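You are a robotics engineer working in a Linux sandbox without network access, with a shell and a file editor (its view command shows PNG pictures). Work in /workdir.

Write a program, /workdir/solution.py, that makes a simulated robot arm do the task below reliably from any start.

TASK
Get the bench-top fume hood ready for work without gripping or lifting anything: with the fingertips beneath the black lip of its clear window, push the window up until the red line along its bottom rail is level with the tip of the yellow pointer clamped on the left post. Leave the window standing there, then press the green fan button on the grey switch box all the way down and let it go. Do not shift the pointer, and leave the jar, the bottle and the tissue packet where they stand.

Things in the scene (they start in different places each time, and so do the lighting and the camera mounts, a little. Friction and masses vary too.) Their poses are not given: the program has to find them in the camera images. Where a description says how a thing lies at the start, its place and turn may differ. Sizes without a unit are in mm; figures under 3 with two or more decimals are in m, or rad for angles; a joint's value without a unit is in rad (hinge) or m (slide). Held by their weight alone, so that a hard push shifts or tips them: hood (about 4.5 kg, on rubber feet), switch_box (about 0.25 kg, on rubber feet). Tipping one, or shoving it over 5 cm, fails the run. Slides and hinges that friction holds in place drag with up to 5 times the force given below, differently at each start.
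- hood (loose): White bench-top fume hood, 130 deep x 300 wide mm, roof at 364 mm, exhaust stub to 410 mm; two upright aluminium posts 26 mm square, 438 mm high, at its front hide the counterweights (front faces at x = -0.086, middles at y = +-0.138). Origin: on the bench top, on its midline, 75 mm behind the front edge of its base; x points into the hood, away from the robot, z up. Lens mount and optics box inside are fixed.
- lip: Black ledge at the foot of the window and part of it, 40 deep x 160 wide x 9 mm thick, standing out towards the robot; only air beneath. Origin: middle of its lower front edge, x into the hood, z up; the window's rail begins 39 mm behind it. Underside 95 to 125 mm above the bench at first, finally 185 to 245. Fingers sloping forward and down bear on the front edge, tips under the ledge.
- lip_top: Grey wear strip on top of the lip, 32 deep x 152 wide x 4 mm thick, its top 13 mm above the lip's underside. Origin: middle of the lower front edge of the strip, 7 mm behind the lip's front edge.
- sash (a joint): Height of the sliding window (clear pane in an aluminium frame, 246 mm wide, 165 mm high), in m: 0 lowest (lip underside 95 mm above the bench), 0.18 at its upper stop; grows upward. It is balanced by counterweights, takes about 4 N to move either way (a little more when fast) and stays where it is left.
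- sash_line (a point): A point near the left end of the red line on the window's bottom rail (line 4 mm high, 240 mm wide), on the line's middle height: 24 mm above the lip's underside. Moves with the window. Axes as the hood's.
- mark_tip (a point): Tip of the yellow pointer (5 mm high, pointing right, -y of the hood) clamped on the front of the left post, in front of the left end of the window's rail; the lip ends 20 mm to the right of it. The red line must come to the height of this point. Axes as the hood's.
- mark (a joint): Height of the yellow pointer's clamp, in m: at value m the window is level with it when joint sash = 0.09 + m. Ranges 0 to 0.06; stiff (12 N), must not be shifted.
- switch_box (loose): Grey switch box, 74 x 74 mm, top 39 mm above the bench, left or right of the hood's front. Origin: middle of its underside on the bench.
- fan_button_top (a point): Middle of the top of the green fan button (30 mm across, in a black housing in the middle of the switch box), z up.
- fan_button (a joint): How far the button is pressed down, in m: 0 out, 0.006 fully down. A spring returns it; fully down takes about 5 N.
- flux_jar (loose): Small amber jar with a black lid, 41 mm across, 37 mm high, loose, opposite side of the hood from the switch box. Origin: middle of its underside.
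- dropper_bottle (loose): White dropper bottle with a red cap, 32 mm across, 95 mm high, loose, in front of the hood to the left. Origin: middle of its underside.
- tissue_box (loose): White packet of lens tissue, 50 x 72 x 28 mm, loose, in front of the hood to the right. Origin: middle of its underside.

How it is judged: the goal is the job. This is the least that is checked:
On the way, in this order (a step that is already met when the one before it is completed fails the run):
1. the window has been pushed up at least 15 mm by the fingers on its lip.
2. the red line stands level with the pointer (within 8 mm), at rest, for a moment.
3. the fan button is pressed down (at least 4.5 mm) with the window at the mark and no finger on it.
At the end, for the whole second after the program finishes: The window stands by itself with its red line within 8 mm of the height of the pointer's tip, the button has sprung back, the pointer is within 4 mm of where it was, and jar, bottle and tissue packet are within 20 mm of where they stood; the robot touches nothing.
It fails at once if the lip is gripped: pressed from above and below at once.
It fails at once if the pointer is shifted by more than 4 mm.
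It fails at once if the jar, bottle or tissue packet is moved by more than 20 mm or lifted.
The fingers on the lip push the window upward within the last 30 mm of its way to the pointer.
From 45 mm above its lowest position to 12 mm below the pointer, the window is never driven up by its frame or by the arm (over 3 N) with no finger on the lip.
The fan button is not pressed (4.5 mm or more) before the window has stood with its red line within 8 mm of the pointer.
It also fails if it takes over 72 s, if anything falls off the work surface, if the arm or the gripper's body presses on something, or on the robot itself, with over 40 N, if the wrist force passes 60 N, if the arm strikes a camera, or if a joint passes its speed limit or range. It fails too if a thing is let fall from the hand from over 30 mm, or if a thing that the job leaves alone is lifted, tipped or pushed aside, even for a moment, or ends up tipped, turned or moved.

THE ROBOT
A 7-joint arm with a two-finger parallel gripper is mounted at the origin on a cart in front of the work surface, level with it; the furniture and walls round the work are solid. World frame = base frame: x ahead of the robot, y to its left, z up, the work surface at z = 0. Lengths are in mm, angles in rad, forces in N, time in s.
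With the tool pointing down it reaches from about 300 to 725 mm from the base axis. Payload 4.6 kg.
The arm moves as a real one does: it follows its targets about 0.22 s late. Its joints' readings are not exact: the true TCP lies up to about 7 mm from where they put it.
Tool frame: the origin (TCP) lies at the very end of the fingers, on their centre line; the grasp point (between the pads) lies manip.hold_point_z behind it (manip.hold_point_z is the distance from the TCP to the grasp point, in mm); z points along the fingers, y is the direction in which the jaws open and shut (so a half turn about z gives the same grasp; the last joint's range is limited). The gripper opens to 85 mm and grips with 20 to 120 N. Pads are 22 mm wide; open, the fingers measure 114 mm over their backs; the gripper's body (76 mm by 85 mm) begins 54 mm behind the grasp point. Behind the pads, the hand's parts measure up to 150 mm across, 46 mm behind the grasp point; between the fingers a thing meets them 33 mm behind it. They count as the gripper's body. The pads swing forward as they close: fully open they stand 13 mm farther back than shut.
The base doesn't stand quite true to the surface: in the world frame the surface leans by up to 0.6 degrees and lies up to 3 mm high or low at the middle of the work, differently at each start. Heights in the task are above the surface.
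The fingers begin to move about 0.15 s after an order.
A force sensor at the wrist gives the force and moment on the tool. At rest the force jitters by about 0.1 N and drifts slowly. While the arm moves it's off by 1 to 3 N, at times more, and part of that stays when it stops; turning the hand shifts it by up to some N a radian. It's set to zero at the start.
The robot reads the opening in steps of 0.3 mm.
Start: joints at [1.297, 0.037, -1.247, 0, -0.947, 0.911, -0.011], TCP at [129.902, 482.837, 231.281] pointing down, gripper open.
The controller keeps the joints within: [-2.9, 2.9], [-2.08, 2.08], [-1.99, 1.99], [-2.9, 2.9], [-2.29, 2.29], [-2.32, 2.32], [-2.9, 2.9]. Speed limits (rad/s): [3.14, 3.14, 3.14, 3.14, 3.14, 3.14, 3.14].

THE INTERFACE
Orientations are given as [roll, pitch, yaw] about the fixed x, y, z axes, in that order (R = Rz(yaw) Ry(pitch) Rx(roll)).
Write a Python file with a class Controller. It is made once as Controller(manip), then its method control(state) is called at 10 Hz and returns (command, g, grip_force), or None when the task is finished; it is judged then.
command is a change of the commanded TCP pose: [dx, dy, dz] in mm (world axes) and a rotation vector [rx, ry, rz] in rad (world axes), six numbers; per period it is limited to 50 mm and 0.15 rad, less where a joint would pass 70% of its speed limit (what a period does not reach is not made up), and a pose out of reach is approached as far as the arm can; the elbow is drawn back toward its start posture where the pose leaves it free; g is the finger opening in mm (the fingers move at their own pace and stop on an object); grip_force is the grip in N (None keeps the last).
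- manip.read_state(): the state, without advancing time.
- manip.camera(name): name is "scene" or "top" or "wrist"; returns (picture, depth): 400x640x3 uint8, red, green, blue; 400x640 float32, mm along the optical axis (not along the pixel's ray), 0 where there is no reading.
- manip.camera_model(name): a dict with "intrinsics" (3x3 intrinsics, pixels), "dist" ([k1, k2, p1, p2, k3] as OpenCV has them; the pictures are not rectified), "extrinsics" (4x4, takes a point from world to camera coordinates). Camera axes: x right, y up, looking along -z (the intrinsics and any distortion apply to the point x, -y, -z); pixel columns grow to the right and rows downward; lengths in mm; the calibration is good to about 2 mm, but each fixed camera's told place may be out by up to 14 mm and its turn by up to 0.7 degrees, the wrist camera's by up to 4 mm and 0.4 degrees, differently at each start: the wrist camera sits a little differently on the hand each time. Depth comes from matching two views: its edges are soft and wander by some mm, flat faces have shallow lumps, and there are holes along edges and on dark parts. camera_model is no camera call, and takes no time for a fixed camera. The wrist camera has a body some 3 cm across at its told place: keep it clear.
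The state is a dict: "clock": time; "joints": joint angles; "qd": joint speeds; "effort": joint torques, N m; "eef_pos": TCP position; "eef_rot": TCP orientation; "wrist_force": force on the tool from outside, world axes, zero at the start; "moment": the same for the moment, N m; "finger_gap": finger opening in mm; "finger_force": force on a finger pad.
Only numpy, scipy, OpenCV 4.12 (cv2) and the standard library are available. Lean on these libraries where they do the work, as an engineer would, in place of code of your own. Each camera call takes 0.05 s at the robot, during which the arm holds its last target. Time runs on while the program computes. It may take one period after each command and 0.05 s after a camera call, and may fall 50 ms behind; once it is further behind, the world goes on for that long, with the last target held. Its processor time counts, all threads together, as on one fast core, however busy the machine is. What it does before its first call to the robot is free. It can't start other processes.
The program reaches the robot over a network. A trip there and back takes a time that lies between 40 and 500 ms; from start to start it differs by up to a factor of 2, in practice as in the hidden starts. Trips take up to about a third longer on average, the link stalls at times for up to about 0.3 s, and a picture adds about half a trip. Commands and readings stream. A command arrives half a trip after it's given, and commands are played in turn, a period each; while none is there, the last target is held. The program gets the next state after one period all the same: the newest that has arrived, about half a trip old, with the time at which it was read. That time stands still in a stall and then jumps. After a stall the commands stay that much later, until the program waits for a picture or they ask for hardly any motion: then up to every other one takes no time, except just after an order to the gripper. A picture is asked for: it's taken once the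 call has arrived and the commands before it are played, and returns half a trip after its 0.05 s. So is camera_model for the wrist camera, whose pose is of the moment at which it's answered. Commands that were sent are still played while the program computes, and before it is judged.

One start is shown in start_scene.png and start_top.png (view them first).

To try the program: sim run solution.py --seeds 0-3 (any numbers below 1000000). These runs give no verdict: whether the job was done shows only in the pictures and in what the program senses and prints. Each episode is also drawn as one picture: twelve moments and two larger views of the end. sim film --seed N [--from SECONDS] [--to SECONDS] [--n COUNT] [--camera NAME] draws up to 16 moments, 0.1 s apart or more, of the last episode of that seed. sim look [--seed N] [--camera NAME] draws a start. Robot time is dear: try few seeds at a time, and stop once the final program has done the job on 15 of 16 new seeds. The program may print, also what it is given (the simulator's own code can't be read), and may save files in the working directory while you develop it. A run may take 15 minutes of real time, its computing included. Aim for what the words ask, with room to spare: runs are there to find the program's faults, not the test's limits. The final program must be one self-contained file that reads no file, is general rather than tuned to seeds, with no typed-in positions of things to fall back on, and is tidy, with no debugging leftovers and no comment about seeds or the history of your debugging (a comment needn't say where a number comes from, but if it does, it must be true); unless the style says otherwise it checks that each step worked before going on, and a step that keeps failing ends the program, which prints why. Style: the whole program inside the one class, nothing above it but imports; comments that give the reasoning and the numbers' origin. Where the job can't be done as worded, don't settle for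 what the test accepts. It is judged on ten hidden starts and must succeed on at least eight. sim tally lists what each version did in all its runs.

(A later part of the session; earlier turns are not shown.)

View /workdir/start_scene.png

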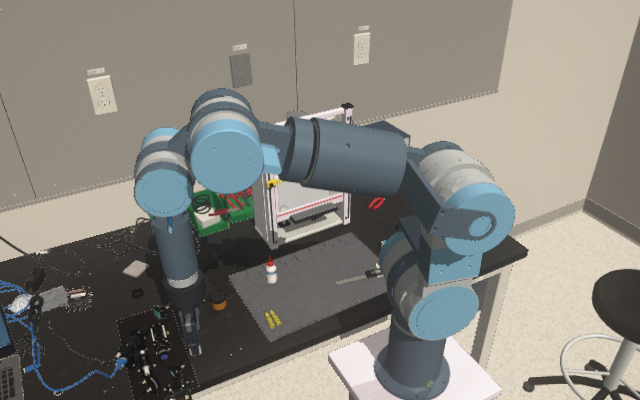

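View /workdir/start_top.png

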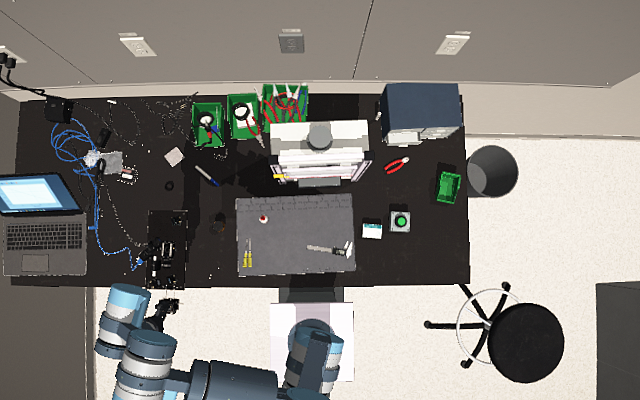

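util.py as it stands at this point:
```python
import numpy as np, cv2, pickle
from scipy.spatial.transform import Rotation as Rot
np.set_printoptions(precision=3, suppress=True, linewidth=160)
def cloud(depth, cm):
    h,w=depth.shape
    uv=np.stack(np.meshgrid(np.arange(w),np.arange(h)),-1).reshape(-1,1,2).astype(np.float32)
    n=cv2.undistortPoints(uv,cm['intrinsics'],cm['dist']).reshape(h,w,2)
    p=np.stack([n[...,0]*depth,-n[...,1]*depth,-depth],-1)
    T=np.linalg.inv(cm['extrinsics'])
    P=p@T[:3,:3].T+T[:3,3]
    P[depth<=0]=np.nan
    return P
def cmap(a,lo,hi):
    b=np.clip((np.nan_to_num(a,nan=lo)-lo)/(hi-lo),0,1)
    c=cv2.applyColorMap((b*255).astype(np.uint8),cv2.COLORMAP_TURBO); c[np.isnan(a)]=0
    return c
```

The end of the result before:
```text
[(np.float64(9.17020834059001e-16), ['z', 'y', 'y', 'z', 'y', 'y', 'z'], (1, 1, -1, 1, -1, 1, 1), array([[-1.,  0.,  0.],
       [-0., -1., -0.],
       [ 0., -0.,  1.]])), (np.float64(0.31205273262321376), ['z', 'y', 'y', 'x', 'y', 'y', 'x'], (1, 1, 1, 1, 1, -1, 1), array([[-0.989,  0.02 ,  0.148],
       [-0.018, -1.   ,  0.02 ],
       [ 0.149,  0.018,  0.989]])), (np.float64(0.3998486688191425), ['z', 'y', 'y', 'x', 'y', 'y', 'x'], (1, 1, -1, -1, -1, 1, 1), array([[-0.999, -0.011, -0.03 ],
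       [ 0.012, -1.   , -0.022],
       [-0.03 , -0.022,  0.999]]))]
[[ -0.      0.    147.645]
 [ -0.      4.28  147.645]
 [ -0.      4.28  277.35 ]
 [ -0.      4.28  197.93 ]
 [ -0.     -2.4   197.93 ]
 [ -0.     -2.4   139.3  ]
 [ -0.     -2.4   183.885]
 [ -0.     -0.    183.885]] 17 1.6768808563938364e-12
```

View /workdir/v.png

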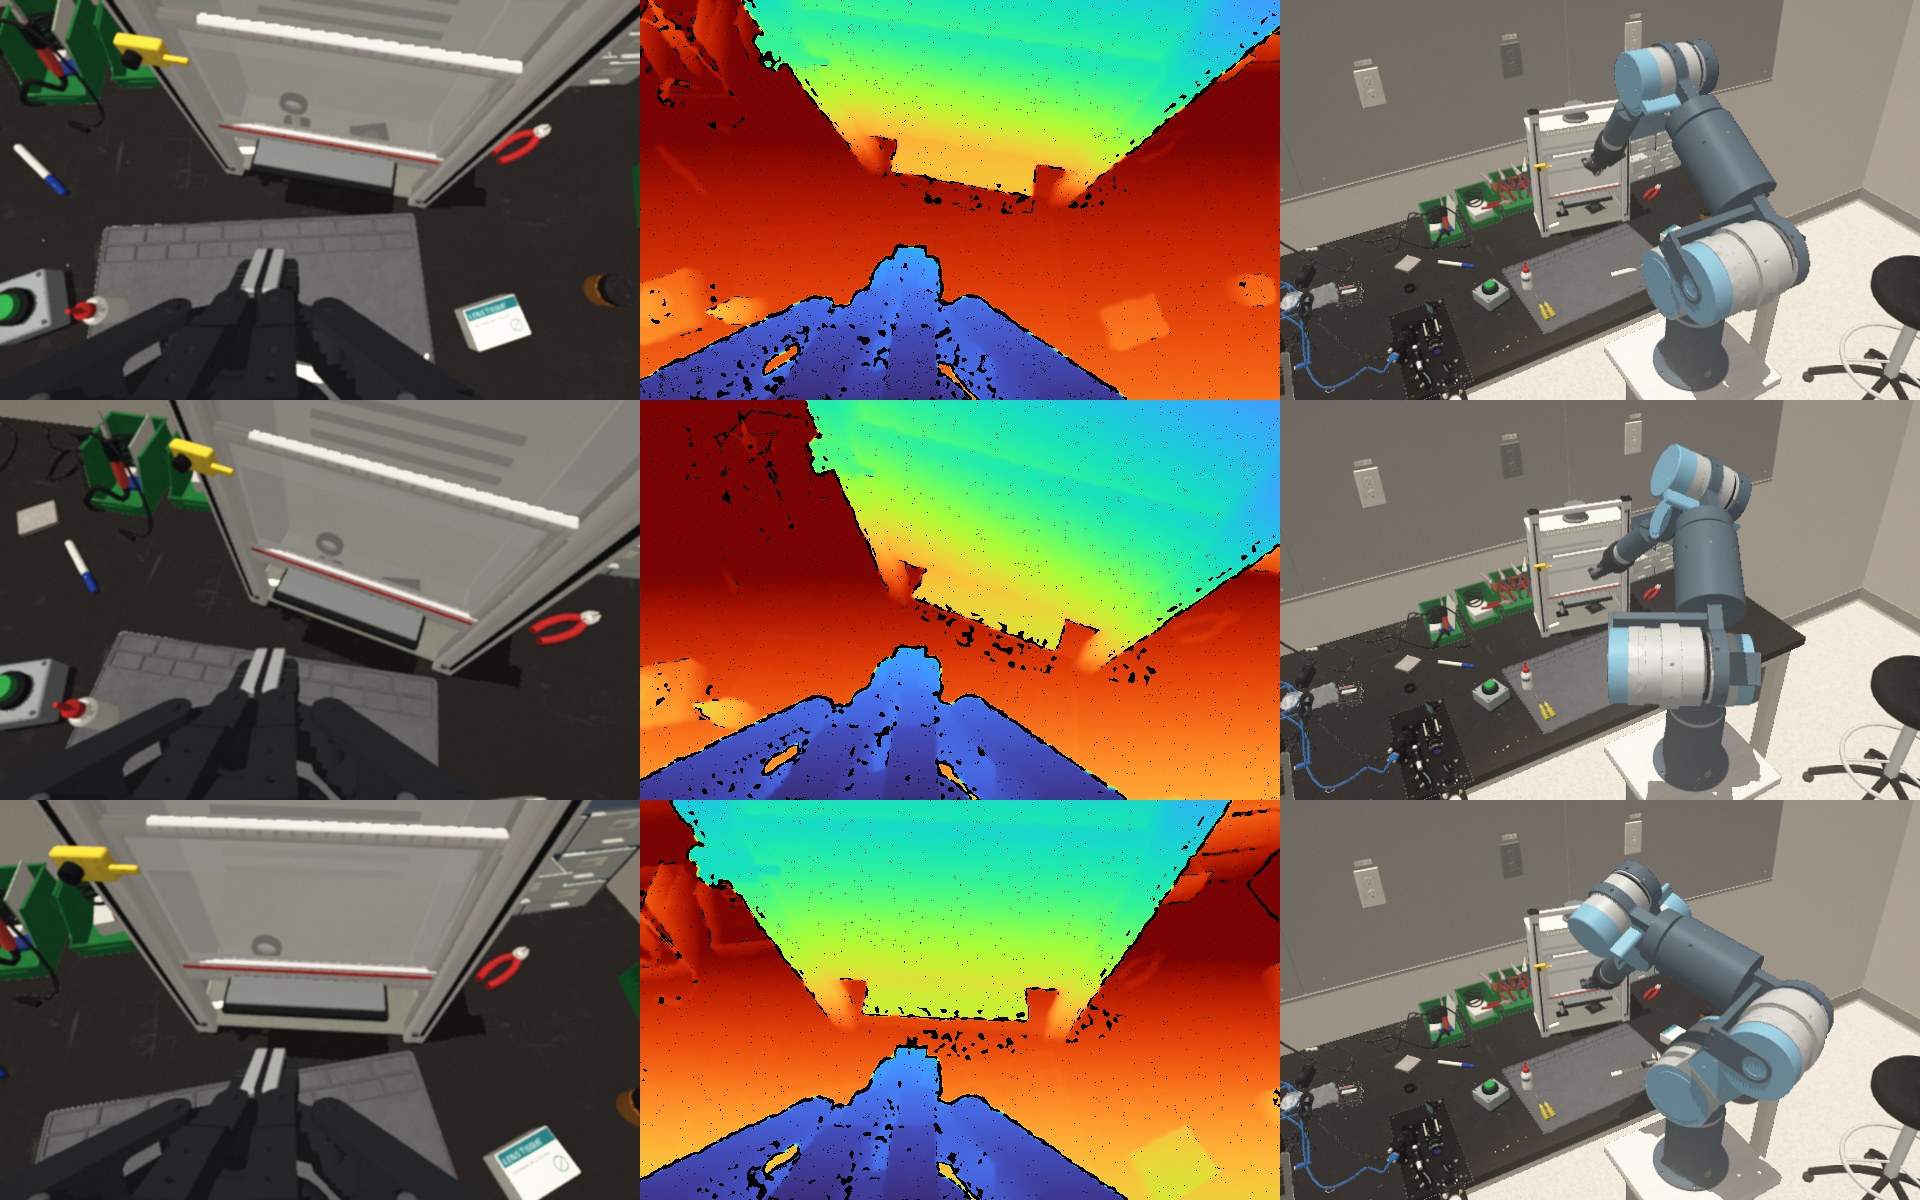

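```bash
cd /workdir; cat > kin.py <<'E'
from util import *
from scipy.optimize import minimize
AX=['z','y','y','z','y','y','z']; SG=(1,1,-1,1,-1,1,1)
OFF=np.array([[0,4.28,295.29],[0,4.28,277.35],[0,4.28,197.93],[0,-2.4,197.93],[0,-2.4,139.3],[0,-2.4,183.885],[0,0,183.885]])
LIM=np.array([2.9,2.08,1.99,2.9,2.29,2.32,2.9])
def rot(a,t):
    c,s=np.cos(t),np.sin(t)
    return np.array([[c,-s,0],[s,c,0],[0,0,1]]) if a=='z' else np.array([[c,0,s],[0,1,0],[-s,0,c]])
def fk(q):
    R=np.eye(3);p=np.zeros(3);J=[];ps=[]
    for j in range(7):
        J.append((R[:,2 if AX[j]=='z' else 1]*SG[j],p.copy())); R=R@rot(AX[j],SG[j]*q[j]); p=p+R@OFF[j]; ps.append(p)
    Jm=np.array([np.r_[np.cross(a,p-o),a] for a,o in J]).T
    return p,R@np.diag([-1,-1,1.]),Jm,ps
def ori(yaw,slope): return (Rot.from_euler('z',yaw)*Rot.from_euler('y',np.radians(slope-90))*Rot.from_euler('x',np.pi)).as_matrix()
def margin(p,R):
    con=lambda x:np.r_[(fk(x[:7])[0]-p)/300,Rot.from_matrix(fk(x[:7])[1]@R.T).as_rotvec()]
    r=minimize(lambda x:-x[7],np.r_[0,-.5,-1.9,0,-1.6,-.4,0,0],method='SLSQP',constraints=[{'type':'eq','fun':con},{'type':'ineq','fun':lambda x:np.r_[LIM-x[:7]-x[7],LIM+x[:7]-x[7]]}])
    return r.x
if __name__=='__main__':
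    for sl in (20,25,30,35,40,45,50):
        for x in (520,560,600):
            print(sl,x,[round(margin(np.array([x,0,z]),ori(0,sl))[7],2) for z in (70,130,190,250)],margin(np.array([x,0,80]),ori(0,sl))[:7],margin(np.array([x,-40,80]),ori(0.2,sl))[:8])
E
python3 kin.py
cat > a2.py <<'E'
from util import *
import glob
log,pics=pickle.load(open(glob.glob('data/p1_*')[0],'rb'))
for l in log[60:]: print(round(l['clock'],2),l['joints'],l['eef_pos']-l['cp'],l['wrist_force'])
c,im,d,cm,st=pics[9]
cv2.imwrite('v.png',cv2.resize(im[20:320,30:480,::-1],None,fx=4,fy=4,interpolation=cv2.INTER_CUBIC))
E
python3 a2.py
```

View /workdir/v.png

```text
20 520 [np.float64(-0.23), np.float64(-0.26), np.float64(-0.24), np.float64(-0.18)] [-0.015  0.295 -2.229 -0.024 -1.955 -2.559  0.015] [-0.861  0.86  -2.407  2.116 -2.707 -1.422 -3.256 -0.417]
20 560 [np.float64(-0.12), np.float64(-0.13), np.float64(-0.11), np.float64(-0.05)] [-0.012  0.334 -2.111 -0.023 -1.916 -2.441  0.016] [-0.759  0.836 -2.322  2.188 -2.622 -1.391 -3.156 -0.332]
20 600 [np.float64(0.0), np.float64(-0.0), np.float64(0.03), np.float64(0.08)] [-0.01   0.379 -1.992 -0.022 -1.87  -2.322  0.017] [-0.682  0.828 -2.23   2.234 -2.53  -1.361 -3.071 -0.24 ]
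25 520 [np.float64(-0.2), np.float64(-0.21), np.float64(-0.18), np.float64(-0.09)] [-0.013  0.251 -2.192 -0.027 -2.086 -2.522  0.019] [-0.806  0.717 -2.411  2.131 -2.711 -1.584 -3.129 -0.421]
25 560 [np.float64(-0.07), np.float64(-0.07), np.float64(-0.04), np.float64(0.03)] [-0.01   0.3   -2.066 -0.027 -2.037 -2.396  0.021] [-0.721  0.712 -2.318  2.174 -2.618 -1.549 -3.04  -0.328]
25 600 [np.float64(0.05), np.float64(0.06), np.float64(0.09), np.float64(-0.16)] [-0.008  0.353 -1.94  -0.027 -1.985 -2.27   0.022] [-0.658  0.72  -2.217  2.196 -2.517 -1.51  -2.959 -0.227]
30 520 [np.float64(-0.15), np.float64(-0.14), np.float64(-0.09), np.float64(-0.05)] [-0.01   0.222 -2.141 -0.032 -2.203 -2.471  0.026] [-0.764  0.584 -2.39   2.086 -2.69  -1.732 -2.973 -0.4  ]
30 560 [np.float64(-0.02), np.float64(-0.0), np.float64(-0.28), np.float64(0.1)] [-0.007  0.279 -2.007 -0.033 -2.145 -2.337  0.029] [-0.696  0.598 -2.287  2.101 -2.587 -1.686 -2.886 -0.297]
30 600 [np.float64(0.11), np.float64(0.13), np.float64(-0.15), np.float64(0.22)] [-0.005  0.339 -1.875 -0.035 -2.086 -2.205  0.033] [-0.646  0.62  -2.178  2.091 -2.478 -1.633 -2.797 -0.188]
35 520 [np.float64(-0.09), np.float64(-0.07), np.float64(-0.06), np.float64(0.1)] [-0.005  0.207 -2.076 -0.043 -2.304 -2.406  0.04 ] [-0.742  0.465 -2.336  1.948 -2.636 -1.842 -2.753 -0.346]
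35 560 [np.float64(0.05), np.float64(-0.26), np.float64(0.11), np.float64(0.2)] [-0.001  0.27  -1.936 -0.048 -2.236 -2.26   0.047] [-0.69   0.494 -2.22   1.92  -2.52  -1.776 -2.646 -0.23 ]
35 600 [np.float64(0.18), np.float64(-0.11), np.float64(0.23), np.float64(0.3)] [ 0.005  0.302 -1.811 -0.06  -2.111 -2.043  0.063] [-0.653  0.524 -2.093  1.853 -2.393 -1.696 -2.514 -0.103]
40 520 [np.float64(-0.37), np.float64(-0.04), np.float64(0.1), np.float64(0.2)] [-0.346 -0.453 -2.309  0.56  -1.571 -1.061 -0.728] [-0.741  0.35  -2.224  1.626 -2.524 -1.855 -2.364 -0.234]
40 560 [np.float64(-0.22), np.float64(0.14), np.float64(0.21), np.float64(0.29)] [-0.28  -0.239 -2.147  0.529 -1.566 -1.133 -0.67 ] [-0.697  0.377 -2.077  1.506 -2.377 -1.733 -2.168 -0.087]
40 600 [np.float64(-0.03), np.float64(0.26), np.float64(0.31), np.float64(0.39)] [-0.228  0.014 -1.935  0.494 -1.691 -1.317 -0.613] [-0.65   0.398 -1.916  1.346 -2.216 -1.584 -1.927  0.074]
45 520 [np.float64(0.01), np.float64(0.11), np.float64(0.19), np.float64(0.29)] [-0.161  0.084 -1.938  0.328 -2.226 -1.867 -0.422] [-0.696  0.208 -2.022  1.09  -2.322 -1.65  -1.707 -0.032]
45 560 [np.float64(0.19), np.float64(0.23), np.float64(0.29), np.float64(0.38)] [-0.062  0.141 -1.799  0.109 -2.099 -1.679 -0.144] [-0.622  0.241 -1.871  0.966 -2.171 -1.49  -1.494  0.119]
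45 600 [np.float64(0.3), np.float64(0.34), np.float64(0.39), np.float64(0.47)] [-0.04   0.203 -1.683  0.062 -1.983 -1.511 -0.084] [-0.551  0.282 -1.73   0.856 -2.03  -1.337 -1.308  0.26 ]
50 520 [np.float64(0.15), np.float64(0.2), np.float64(0.28), np.float64(0.38)] [-0.04   0.048 -1.833  0.048 -2.133 -1.57  -0.071] [-0.57   0.112 -1.854  0.702 -2.154 -1.388 -1.187  0.136]
50 560 [np.float64(0.27), np.float64(0.31), np.float64(0.38), np.float64(0.47)] [-0.031  0.117 -1.718  0.035 -2.018 -1.409 -0.052] [-0.499  0.17  -1.727  0.629 -2.027 -1.248 -1.05   0.263]
50 600 [np.float64(0.38), np.float64(0.42), np.float64(0.48), np.float64(0.56)] [-0.025  0.187 -1.608  0.027 -1.908 -1.259 -0.041] [-0.438  0.232 -1.608  0.567 -1.908 -1.114 -0.936  0.382]
7.12 [ 0.429 -0.704 -1.717 -0.036 -1.127  0.501  0.038] [-16.696  53.654   5.96 ] [ 2.541 -1.82   2.815]
7.22 [ 0.388 -0.724 -1.735 -0.035 -1.132  0.487  0.034] [-16.569  53.421   6.014] [ 2.574 -2.029  2.156]
7.32 [ 0.345 -0.742 -1.754 -0.034 -1.136  0.472  0.029] [-16.35   52.706   5.956] [ 3.398 -2.311  2.456]
7.42 [ 0.301 -0.759 -1.771 -0.03  -1.139  0.457  0.023] [-16.021  51.545   5.786] [ 2.18  -2.498  2.695]
7.52 [ 0.256 -0.773 -1.787 -0.025 -1.14   0.443  0.016] [-15.426  49.532   5.554] [ 3.165 -3.086  2.393]
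7.62 [ 0.212 -0.784 -1.802 -0.02  -1.14   0.429  0.01 ] [-14.659  46.74    5.189] [ 2.951 -3.225  2.168]
7.72 [ 0.169 -0.793 -1.816 -0.015 -1.14   0.416  0.003] [-14.061  43.119   4.415] [ 3.068 -2.918  2.21 ]
7.81 [ 0.132 -0.8   -1.827 -0.009 -1.138  0.405 -0.003] [-13.276  40.012   3.939] [ 3.625 -3.067  2.114]
7.91 [ 0.095 -0.805 -1.837 -0.004 -1.135  0.393 -0.009] [-11.65   34.841   3.42 ] [ 2.875 -2.635  3.291]
8.02 [ 0.059 -0.808 -1.847  0.002 -1.132  0.382 -0.014] [-9.531 27.898  2.648] [ 2.832 -4.383  2.487]
8.12 [ 0.031 -0.81  -1.854  0.006 -1.128  0.374 -0.018] [-7.36  21.414  2.046] [ 2.721 -3.698  2.954]
8.21 [ 0.01  -0.81  -1.859  0.01  -1.124  0.367 -0.021] [-5.036 15.019  1.502] [ 2.402 -3.524  3.124]
8.32 [-0.009 -0.81  -1.864  0.013 -1.121  0.361 -0.023] [-2.633  7.957  0.855] [ 3.097 -4.225  2.756]
8.42 [-0.02  -0.81  -1.866  0.015 -1.119  0.358 -0.025] [-1.249  3.782  0.549] [ 3.023 -4.115  2.894]
8.52 [-0.025 -0.81  -1.867  0.016 -1.118  0.356 -0.025] [-0.525  1.654  0.438] [ 2.934 -3.853  2.564]
8.61 [-0.028 -0.81  -1.868  0.016 -1.118  0.355 -0.025] [-0.225  0.8    0.399] [ 3.054 -4.225  2.58 ]
8.72 [-0.029 -0.81  -1.868  0.017 -1.117  0.355 -0.026] [-0.059  0.393  0.395] [ 3.155 -4.044  2.855]
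8.82 [-0.029 -0.81  -1.868  0.017 -1.117  0.355 -0.026] [0.003 0.241 0.311] [ 2.907 -3.853  2.434]
8.91 [-0.029 -0.81  -1.868  0.017 -1.117  0.355 -0.026] [0.027 0.186 0.248] [ 3.071 -4.111  2.774]
9.02 [-0.029 -0.81  -1.868  0.017 -1.117  0.355 -0.026] [0.046 0.149 0.198] [ 3.189 -3.894  2.773]
9.68 [-0.029 -0.81  -1.868  0.017 -1.117  0.355 -0.026] [-0.489  0.116  1.259] [ 2.925 -4.133  2.682]
9.77 [-0.03  -0.81  -1.868  0.017 -1.117  0.354 -0.026] [-1.883 -0.016  3.987] [ 2.85  -3.749  2.931]
9.87 [-0.038 -0.814 -1.874  0.024 -1.117  0.349 -0.038] [-3.2  -0.64  7.54] [ 2.999 -3.927  2.779]
9.97 [-0.069 -0.831 -1.891  0.053 -1.122  0.331 -0.079] [-4.473 -1.139 10.256] [ 2.352 -3.6    3.033]
10.07 [-0.119 -0.852 -1.915  0.101 -1.135  0.302 -0.144] [-5.592 -1.005 11.277] [ 3.035 -3.365  2.752]
10.17 [-0.197 -0.873 -1.942  0.176 -1.168  0.251 -0.242] [-5.637 -1.021 10.109] [ 2.405 -3.102  3.093]
10.28 [-0.304 -0.881 -1.964  0.279 -1.236  0.168 -0.374] [-4.76  -0.283  5.751] [ 2.339 -4.244  3.014]
10.37 [-0.396 -0.875 -1.974  0.368 -1.31   0.091 -0.487] [-3.533  1.272  2.16 ] [ 2.624 -4.273  2.681]
10.47 [-0.479 -0.863 -1.981  0.448 -1.382  0.018 -0.589] [-1.858  2.646  0.332] [ 2.82  -3.615  3.379]
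10.57 [-0.522 -0.855 -1.983  0.487 -1.42  -0.02  -0.641] [-0.599  2.092  0.312] [ 2.335 -3.601  3.585]
10.68 [-0.541 -0.851 -1.984  0.503 -1.436 -0.037 -0.664] [0.041 0.643 0.432] [ 2.625 -3.539  3.796]
10.77 [-0.548 -0.85  -1.984  0.508 -1.443 -0.044 -0.674] [ 0.114 -0.158  0.293] [ 2.265 -3.419  3.688]
10.87 [-0.551 -0.849 -1.984  0.511 -1.446 -0.047 -0.678] [ 0.143 -0.19   0.266] [ 2.513 -3.359  3.435]
10.97 [-0.552 -0.849 -1.984  0.512 -1.448 -0.048 -0.68 ] [ 0.157 -0.05   0.268] [ 2.421 -3.223  3.519]
11.07 [-0.553 -0.848 -1.984  0.513 -1.448 -0.049 -0.681] [0.127 0.011 0.214] [ 2.305 -3.24   3.3  ]
11.66 [-0.554 -0.848 -1.984  0.513 -1.449 -0.049 -0.681] [-0.277  0.101  1.167] [ 2.459 -3.404  3.564]
11.76 [-0.553 -0.848 -1.984  0.513 -1.449 -0.05  -0.681] [-1.107  0.077  4.002] [ 2.34  -3.67   3.437]
11.87 [-0.546 -0.848 -1.984  0.509 -1.455 -0.063 -0.671] [-1.801  0.693  8.136] [ 2.061 -3.724  3.69 ]
11.97 [-0.52  -0.848 -1.984  0.487 -1.47  -0.1   -0.637] [-2.838  0.932 11.372] [ 2.605 -3.721  3.457]
12.07 [-0.462 -0.846 -1.984  0.437 -1.497 -0.168 -0.565] [-3.962  1.623 12.837] [ 2.91  -3.97   3.707]
12.17 [-0.364 -0.84  -1.984  0.348 -1.531 -0.259 -0.442] [-5.66   2.122 11.457] [ 2.688 -3.864  3.214]
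12.26 [-0.241 -0.83  -1.984  0.229 -1.563 -0.347 -0.289] [-7.957  1.208  8.324] [ 2.642 -2.765  3.573]
12.37 [-0.073 -0.809 -1.985  0.06  -1.606 -0.444 -0.077] [-9.909 -1.154  3.178] [ 2.721 -3.633  2.889]
12.47 [ 0.085 -0.778 -1.985 -0.105 -1.658 -0.53   0.132] [-10.482  -3.247  -1.876] [ 2.062 -3.127  3.54 ]
12.56 [ 0.214 -0.742 -1.986 -0.245 -1.714 -0.604  0.309] [-9.398 -5.372 -4.802] [ 2.506 -3.498  3.194]
12.66 [ 0.316 -0.708 -1.987 -0.356 -1.765 -0.665  0.453] [-7.06  -6.281 -4.539] [ 2.769 -4.483  3.792]
12.76 [ 0.371 -0.687 -1.987 -0.415 -1.795 -0.7    0.533] [-4.985 -4.654 -3.203] [ 2.339 -4.474  3.89 ]
12.87 [ 0.397 -0.677 -1.987 -0.44  -1.809 -0.717  0.572] [-3.84  -2.346 -2.43 ] [ 2.349 -4.527  3.629]
12.97 [ 0.407 -0.673 -1.987 -0.448 -1.814 -0.723  0.587] [-3.409 -1.242 -2.126] [ 2.584 -4.739  3.92 ]
13.06 [ 0.41  -0.672 -1.987 -0.452 -1.816 -0.725  0.593] [-3.22  -0.94  -1.941] [ 2.528 -4.624  3.498]
13.16 [ 0.412 -0.671 -1.987 -0.454 -1.817 -0.726  0.595] [-3.107 -0.937 -1.797] [ 2.47  -4.717  3.711]
13.27 [ 0.413 -0.671 -1.987 -0.455 -1.818 -0.727  0.597] [-3.056 -0.946 -1.729] [ 2.457 -4.532  3.578]
```

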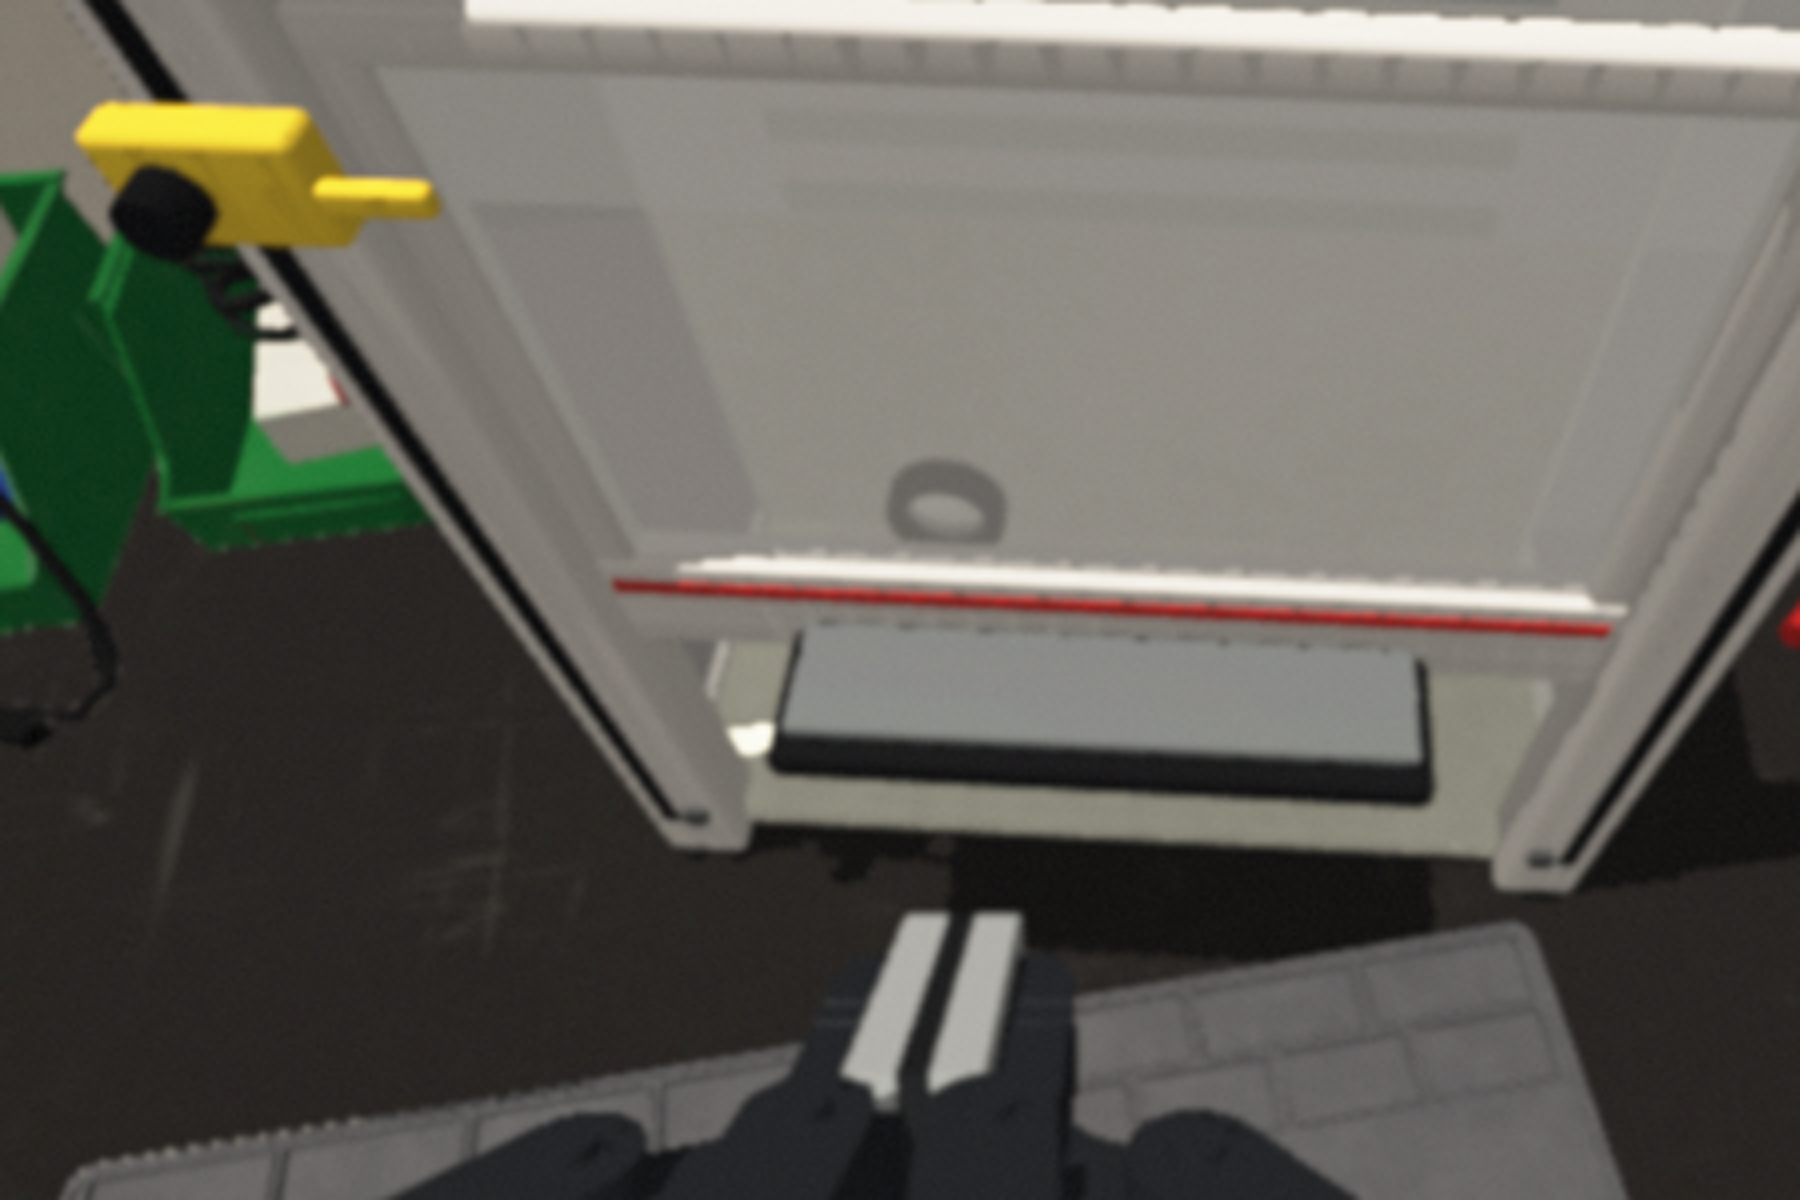

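```bash
cd /workdir; cat > a3.py <<'E'
from kin import *
import glob
log,pics=pickle.load(open(glob.glob('data/p1_*')[0],'rb'))
q0=log[0]['joints']
for l in log[::6]:
    q=l['joints']; J=fk(q)[2]; n=np.linalg.svd(J)[2][-1]; n*=np.sign(n[1]); print(round(l['clock'],1),q,n,round(n@(q-q0),3))
def minnorm(p,R):
    con=lambda x:np.r_[(fk(x)[0]-p)/300,Rot.from_matrix(fk(x)[1]@R.T).as_rotvec()]
    return minimize(lambda x:((x-q0)**2).sum(),np.r_[0,-.3,-1.8,0,-1.8,-.9,0],method='SLSQP',constraints=[{'type':'eq','fun':con}]).x
for sl in (35,40,45,50):
    for x in (540,580,620): print(sl,x,minnorm(np.array([x,0,80]),ori(0,sl)),minnorm(np.array([x,0,230]),ori(0,sl)))
E
python3 a3.py
cat > a4.py <<'E'
from util import *
import glob
log,pics=pickle.load(open(glob.glob('data/p1_*')[0],'rb'))
ims=[]
for i in (5,7,9):
    c,im,d,cm,st=pics[i]; P=cloud(d,cm)
    f=im.astype(int); red=(f[...,0]-np.maximum(f[...,1],f[...,2])>35)&(f[...,0]>1.6*f[...,1])
    n,lab,stt,_=cv2.connectedComponentsWithStats(red.astype(np.uint8)); k=1+np.argmax(stt[1:,2])
    Q=P[lab==k]; Q=Q[np.isfinite(Q[:,0])]; a=np.polyfit(Q[:,1],Q[:,0],1); yaw=-np.arctan(a[0]); o=np.median(Q,0); print('line',o,np.degrees(yaw),Q.std(0))
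    L=(P-o*[1,1,0])@Rot.from_euler('z',yaw).as_matrix()
    yel=(f[...,0]>1.8*f[...,2])&(f[...,1]>1.6*f[...,2])&(f[...,0]>90)
    img=np.zeros((900,1300,3),np.uint8)+60
    ok=np.isfinite(L[...,0])&(np.abs(L[...,0])<70)&(L[...,2]>-5)&(L[...,2]<290)
    for off,m in ((0,ok&(np.abs(L[...,1])<60)),(430,ok&(L[...,1]>95)&(L[...,1]<160)),(860,ok&(L[...,1]<-125)&(L[...,1]>-160))):
        img[(890-3*L[m][:,2]).astype(int).clip(0,899),(off+215+3*L[m][:,0]).astype(int)]=np.clip(im[m][:,::-1]*1.0+30,0,255)
        for x in range(-60,61,20): cv2.line(img,(off+215+3*x,0),(off+215+3*x,15),(0,255,0))
    ims.append(img)
cv2.imwrite('v.png',ims[2])
E
python3 a4.py
```

View /workdir/v.png

```text
0.0 [ 1.297  0.037 -1.247  0.    -0.947  0.911 -0.011] [-0.     0.233  0.396  0.    -0.704 -0.541  0.   ] 0.0
0.7 [ 1.27  -0.006 -1.249 -0.003 -0.959  0.906  0.001] [ 0.     0.235  0.396 -0.    -0.703 -0.542 -0.   ] -0.0
1.3 [ 1.168 -0.134 -1.231 -0.009 -0.988  0.901  0.04 ] [ 0.001  0.24   0.401 -0.001 -0.7   -0.54  -0.   ] -0.001
1.9 [ 1.15  -0.151 -1.225 -0.009 -0.992  0.902  0.046] [ 0.001  0.241  0.402 -0.001 -0.7   -0.539 -0.   ] -0.001
3.0 [ 1.137 -0.17  -1.241 -0.012 -0.998  0.89   0.048] [ 0.002  0.242  0.4   -0.001 -0.699 -0.541 -0.   ] -0.001
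3.6 [ 1.003 -0.325 -1.376 -0.035 -1.044  0.782  0.061] [ 0.005  0.248  0.381 -0.003 -0.693 -0.56   0.   ] -0.001
4.2 [ 0.779 -0.484 -1.518 -0.037 -1.076  0.656  0.052] [ 0.006  0.256  0.362 -0.003 -0.685 -0.578  0.001] 0.001
4.8 [ 0.646 -0.54  -1.575 -0.019 -1.077  0.596  0.037] [ 0.003  0.259  0.355 -0.002 -0.682 -0.585  0.001] 0.004
5.9 [ 0.642 -0.543 -1.578 -0.018 -1.075  0.595  0.036] [ 0.003  0.259  0.355 -0.001 -0.682 -0.585  0.001] 0.003
6.5 [ 0.602 -0.582 -1.611 -0.025 -1.088  0.575  0.04 ] [ 0.004  0.263  0.351 -0.002 -0.678 -0.589  0.002] 0.0
7.1 [ 0.429 -0.704 -1.717 -0.036 -1.127  0.501  0.038] [ 0.007  0.277  0.34  -0.003 -0.666 -0.603  0.003] -0.003
7.7 [ 0.169 -0.793 -1.816 -0.015 -1.14   0.416  0.003] [ 0.003  0.289  0.33  -0.002 -0.656 -0.614  0.002] -0.001
8.3 [-0.009 -0.81  -1.864  0.013 -1.121  0.361 -0.023] [-0.003  0.292  0.327  0.002 -0.653 -0.618 -0.002] 0.008
8.9 [-0.029 -0.81  -1.868  0.017 -1.117  0.355 -0.026] [-0.004  0.292  0.327  0.002 -0.653 -0.618 -0.003] 0.009
10.1 [-0.119 -0.852 -1.915  0.101 -1.135  0.302 -0.144] [-0.022  0.301  0.322  0.013 -0.646 -0.623 -0.017] 0.052
10.7 [-0.541 -0.851 -1.984  0.503 -1.436 -0.037 -0.664] [-0.041  0.353  0.281  0.029 -0.605 -0.65  -0.069] 0.526
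11.8 [-0.553 -0.848 -1.984  0.513 -1.449 -0.05  -0.681] [-0.039  0.355  0.279  0.028 -0.603 -0.652 -0.069] 0.541
12.4 [-0.073 -0.809 -1.985  0.06  -1.606 -0.444 -0.077] [-0.002  0.375  0.261  0.005 -0.57  -0.683 -0.01 ] 0.796
13.0 [ 0.407 -0.673 -1.987 -0.448 -1.814 -0.723  0.587] [-0.029  0.377  0.21  -0.017 -0.55  -0.712  0.053] 1.282
35 540 [-0.086 -1.025 -2.684  0.14  -0.866 -0.337 -0.17 ] [-0.051 -1.061 -2.356  0.054 -1.05  -0.162 -0.063]
35 580 [-0.058 -0.792 -2.602  0.13  -0.619 -0.243 -0.154] [-0.037 -0.892 -2.299  0.044 -0.894 -0.118 -0.052]
35 620 [-0.045 -0.571 -2.497  0.144 -0.442 -0.184 -0.164] [-0.029 -0.722 -2.225  0.038 -0.763 -0.084 -0.046]
40 540 [-0.052 -0.862 -2.538  0.071 -0.898 -0.304 -0.092] [-0.038 -0.954 -2.256  0.035 -1.012 -0.045 -0.045]
40 580 [-0.038 -0.671 -2.457  0.063 -0.71  -0.226 -0.08 ] [-0.03  -0.793 -2.192  0.03  -0.881 -0.012 -0.038]
40 620 [-0.03  -0.482 -2.353  0.059 -0.582 -0.182 -0.074] [-0.024 -0.633 -2.114  0.026 -0.774  0.015 -0.034]
45 540 [-0.035 -0.764 -2.435  0.039 -0.878 -0.192 -0.055] [-0.03  -0.844 -2.153  0.025 -0.983  0.065 -0.034]
45 580 [-0.028 -0.585 -2.348  0.035 -0.728 -0.134 -0.049] [-0.025 -0.691 -2.083  0.021 -0.874  0.091 -0.03 ]
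45 620 [-0.023 -0.413 -2.243  0.032 -0.622 -0.096 -0.044] [-0.021 -0.54  -2.     0.019 -0.783  0.113 -0.026]
50 540 [-0.027 -0.666 -2.334  0.025 -0.855 -0.078 -0.039] [-0.025 -0.732 -2.046  0.018 -0.963  0.167 -0.027]
50 580 [-0.023 -0.498 -2.24   0.022 -0.735 -0.034 -0.034] [-0.021 -0.586 -1.97   0.016 -0.87   0.189 -0.024]
50 620 [-0.019 -0.337 -2.133  0.02  -0.649 -0.002 -0.031] [-0.018 -0.443 -1.883  0.014 -0.792  0.211 -0.022]
line [610.979 -34.398 151.835] -10.675238979864547 [12.641 66.967  2.259]
line [608.69  -46.567 150.18 ] -10.713365828312112 [12.634 66.657  2.11 ]
line [611.082 -29.1   151.897] -10.400730824443855 [12.433 67.639  1.847]
```

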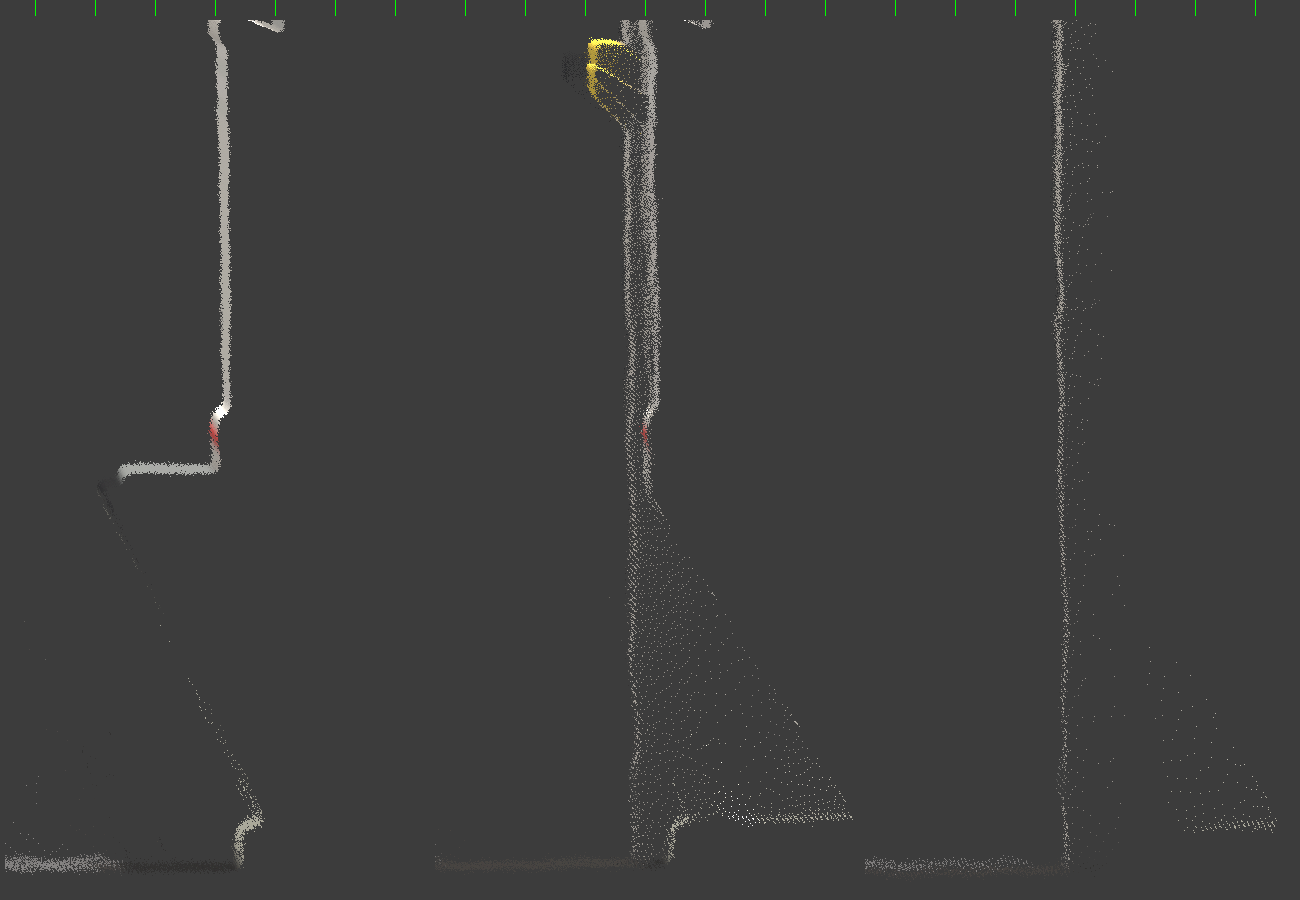

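```bash
cd /workdir; cat > a5.py <<'E'
from kin import *
q0=np.array([1.297, 0.037, -1.247, 0, -0.947, 0.911, -0.011])
def sol(p,R):
    con=lambda x:np.r_[(fk(x)[0]-p)/300,Rot.from_matrix(fk(x)[1]@R.T).as_rotvec()]
    r=minimize(lambda x:((x-q0)**2).sum(),np.r_[0,-.1,-1.9,0,-1.8,-1.2,0],method='SLSQP',bounds=list(zip(-LIM,LIM)),constraints=[{'type':'eq','fun':con}]); return r.x, round(float(np.abs(con(r.x)).max()),3)
for sl in (30,35,40,45):
    for x in (530,560,590,620):
        p=np.array([x,0,80]); R=ori(0,sl); W=p-367.8*R[:,2]
        print(sl,x,round(np.hypot(W[0],W[2]-295.3)),*sol(p,R),*sol(p+[0,0,150],R))
E
python3 a5.py
cat > a6.py <<'E'
from util import *
import glob
log,pics=pickle.load(open(glob.glob('data/p1_*')[0],'rb'))
c,im,d,cm,st=pics[9]; P=cloud(d,cm)
R=Rot.from_euler('xyz',st['eef_rot']).as_matrix(); L=(P-st['eef_pos'])@R
m=np.isfinite(L[...,0])&(L[...,2]<8)&(L[...,2]>-100)&(np.abs(L[...,1])<80)&(np.abs(L[...,0])<50)
Q=L[m]
for z in range(5,-85,-5):
    k=(Q[:,2]<z)&(Q[:,2]>z-5)
    if k.sum()>10: print(z,k.sum(),'x',np.percentile(Q[k,0],[50,90,99]),'y',np.percentile(Q[k,1],[1,99]))
E
python3 a6.py
for s in 4 5 6 7 8 9 10 11 12; do sim look --seed $s --camera top; done
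python3 -c "
import cv2,numpy as np
I=[cv2.resize(cv2.imread(f'pics/look_{i}.png')[70:300,170:470],None,fx=2,fy=2) for i in range(5,14)]
cv2.imwrite('v.png',np.vstack([np.hstack(I[i:i+3]) for i in (0,3,6)]))"
```

View /workdir/v.png

```text
30 530 214 [-0.03   0.095 -1.99   0.035 -2.29  -2.19  -0.051] 0.128 [ 0.054 -0.31  -1.99  -0.141 -2.29  -1.868  0.151] 0.031
30 560 244 [-0.04   0.159 -1.99   0.048 -2.283 -2.32  -0.069] 0.148 [ 0.227 -0.148 -1.968 -0.614 -2.272 -1.926  0.701] 0.0
30 590 273 [-0.002  0.148 -1.99  -0.038 -1.841 -1.885  0.037] 0.0 [-0.144 -0.425 -1.99   0.242 -1.669 -1.121 -0.28 ] 0.0
30 620 303 [ 0.002  0.072 -1.99  -0.044 -1.587 -1.555  0.045] 0.0 [-0.083 -0.429 -1.99   0.141 -1.437 -0.897 -0.163] 0.0
35 530 229 [-0.039  0.09  -1.99   0.047 -2.29  -2.173 -0.068] 0.121 [-0.089 -0.528 -1.99   0.11  -1.867 -1.143 -0.134] 0.0
35 560 259 [ 0.006  0.111 -1.99  -0.056 -1.997 -1.916  0.059] 0.0 [-0.064 -0.537 -1.99   0.079 -1.638 -0.907 -0.095] 0.0
35 590 289 [ 0.017  0.01  -1.99  -0.076 -1.705 -1.523  0.085] 0.0 [-0.049 -0.522 -1.99   0.061 -1.435 -0.719 -0.074] 0.0
35 620 319 [ 0.03  -0.032 -1.99  -0.11  -1.473 -1.248  0.124] 0.0 [-0.038 -0.494 -1.99   0.049 -1.238 -0.551 -0.06 ] 0.0
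40 530 249 [ 0.028  0.081 -1.99  -0.107 -2.143 -1.944  0.123] 0.0 [-0.05  -0.635 -1.99   0.048 -1.6   -0.684 -0.061] 0.0
40 560 279 [ 0.114 -0.023 -1.99  -0.282 -1.832 -1.515  0.342] 0.0 [-0.04  -0.609 -1.99   0.039 -1.41  -0.521 -0.05 ] 0.0
40 590 309 [-0.241 -0.053 -1.99   0.503 -1.649 -1.26  -0.626] 0.006 [-0.032 -0.572 -1.99   0.033 -1.222 -0.371 -0.042] 0.0
40 620 339 [-0.074 -0.123 -1.99   0.144 -1.327 -0.92  -0.18 ] 0.0 [-0.027 -0.527 -1.99   0.028 -1.031 -0.224 -0.037] 0.0
45 530 274 [-0.078 -0.132 -1.99   0.115 -1.844 -1.342 -0.156] 0.0 [-0.036 -0.686 -1.99   0.029 -1.364 -0.312 -0.039] 0.0
45 560 303 [-0.051 -0.182 -1.99   0.069 -1.587 -1.037 -0.094] 0.0 [-0.029 -0.641 -1.99   0.025 -1.186 -0.178 -0.034] 0.0
45 590 333 [-0.038 -0.195 -1.99   0.05  -1.364 -0.802 -0.069] 0.0 [-0.025 -0.59  -1.99   0.021 -1.001 -0.045 -0.03 ] 0.0
45 620 363 [-0.03  -0.188 -1.99   0.04  -1.149 -0.595 -0.055] 0.0 [-0.021 -0.532 -1.99   0.019 -0.804  0.094 -0.027] 0.0
5 21 x [0.487 5.166 5.945] y [-21.274  13.184]
0 47 x [5.061 7.674 8.376] y [-28.523  10.254]
-5 120 x [ 8.481  9.734 10.164] y [-49.018  24.006]
-10 293 x [ 7.818  9.744 10.313] y [-17.2    12.143]
-15 354 x [7.37  9.254 9.969] y [-58.083  18.412]
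-20 383 x [6.815 9.119 9.583] y [-44.641  22.762]
-25 409 x [7.183 9.274 9.684] y [-54.277  39.732]
-30 378 x [8.575 9.386 9.755] y [-53.109  36.253]
-35 493 x [8.317 9.389 9.836] y [-57.027  36.094]
-40 584 x [ 8.185 10.673 11.498] y [-46.018  36.305]
-45 1391 x [ 9.507 11.011 11.702] y [-46.055  33.938]
-50 2414 x [ 9.468 10.758 11.922] y [-43.816  36.496]
-55 4029 x [ 5.83  10.285 10.947] y [-40.719  37.558]
-60 2531 x [ 9.297 10.585 13.008] y [-46.56  44.15]
-65 3022 x [ 9.975 14.94  15.629] y [-51.006  47.356]
-70 4624 x [ 9.914 15.17  15.871] y [-51.208  49.163]
-75 5088 x [ 9.846 15.088 15.842] y [-54.012  53.063]
-80 5447 x [10.196 15.277 16.005] y [-54.673  56.803]
picture: /workdir/pics/look_5.png
picture: /workdir/pics/look_6.png
picture: /workdir/pics/look_7.png
picture: /workdir/pics/look_8.png
picture: /workdir/pics/look_9.png
picture: /workdir/pics/look_10.png
picture: /workdir/pics/look_11.png
picture: /workdir/pics/look_12.png
picture: /workdir/pics/look_13.png
```

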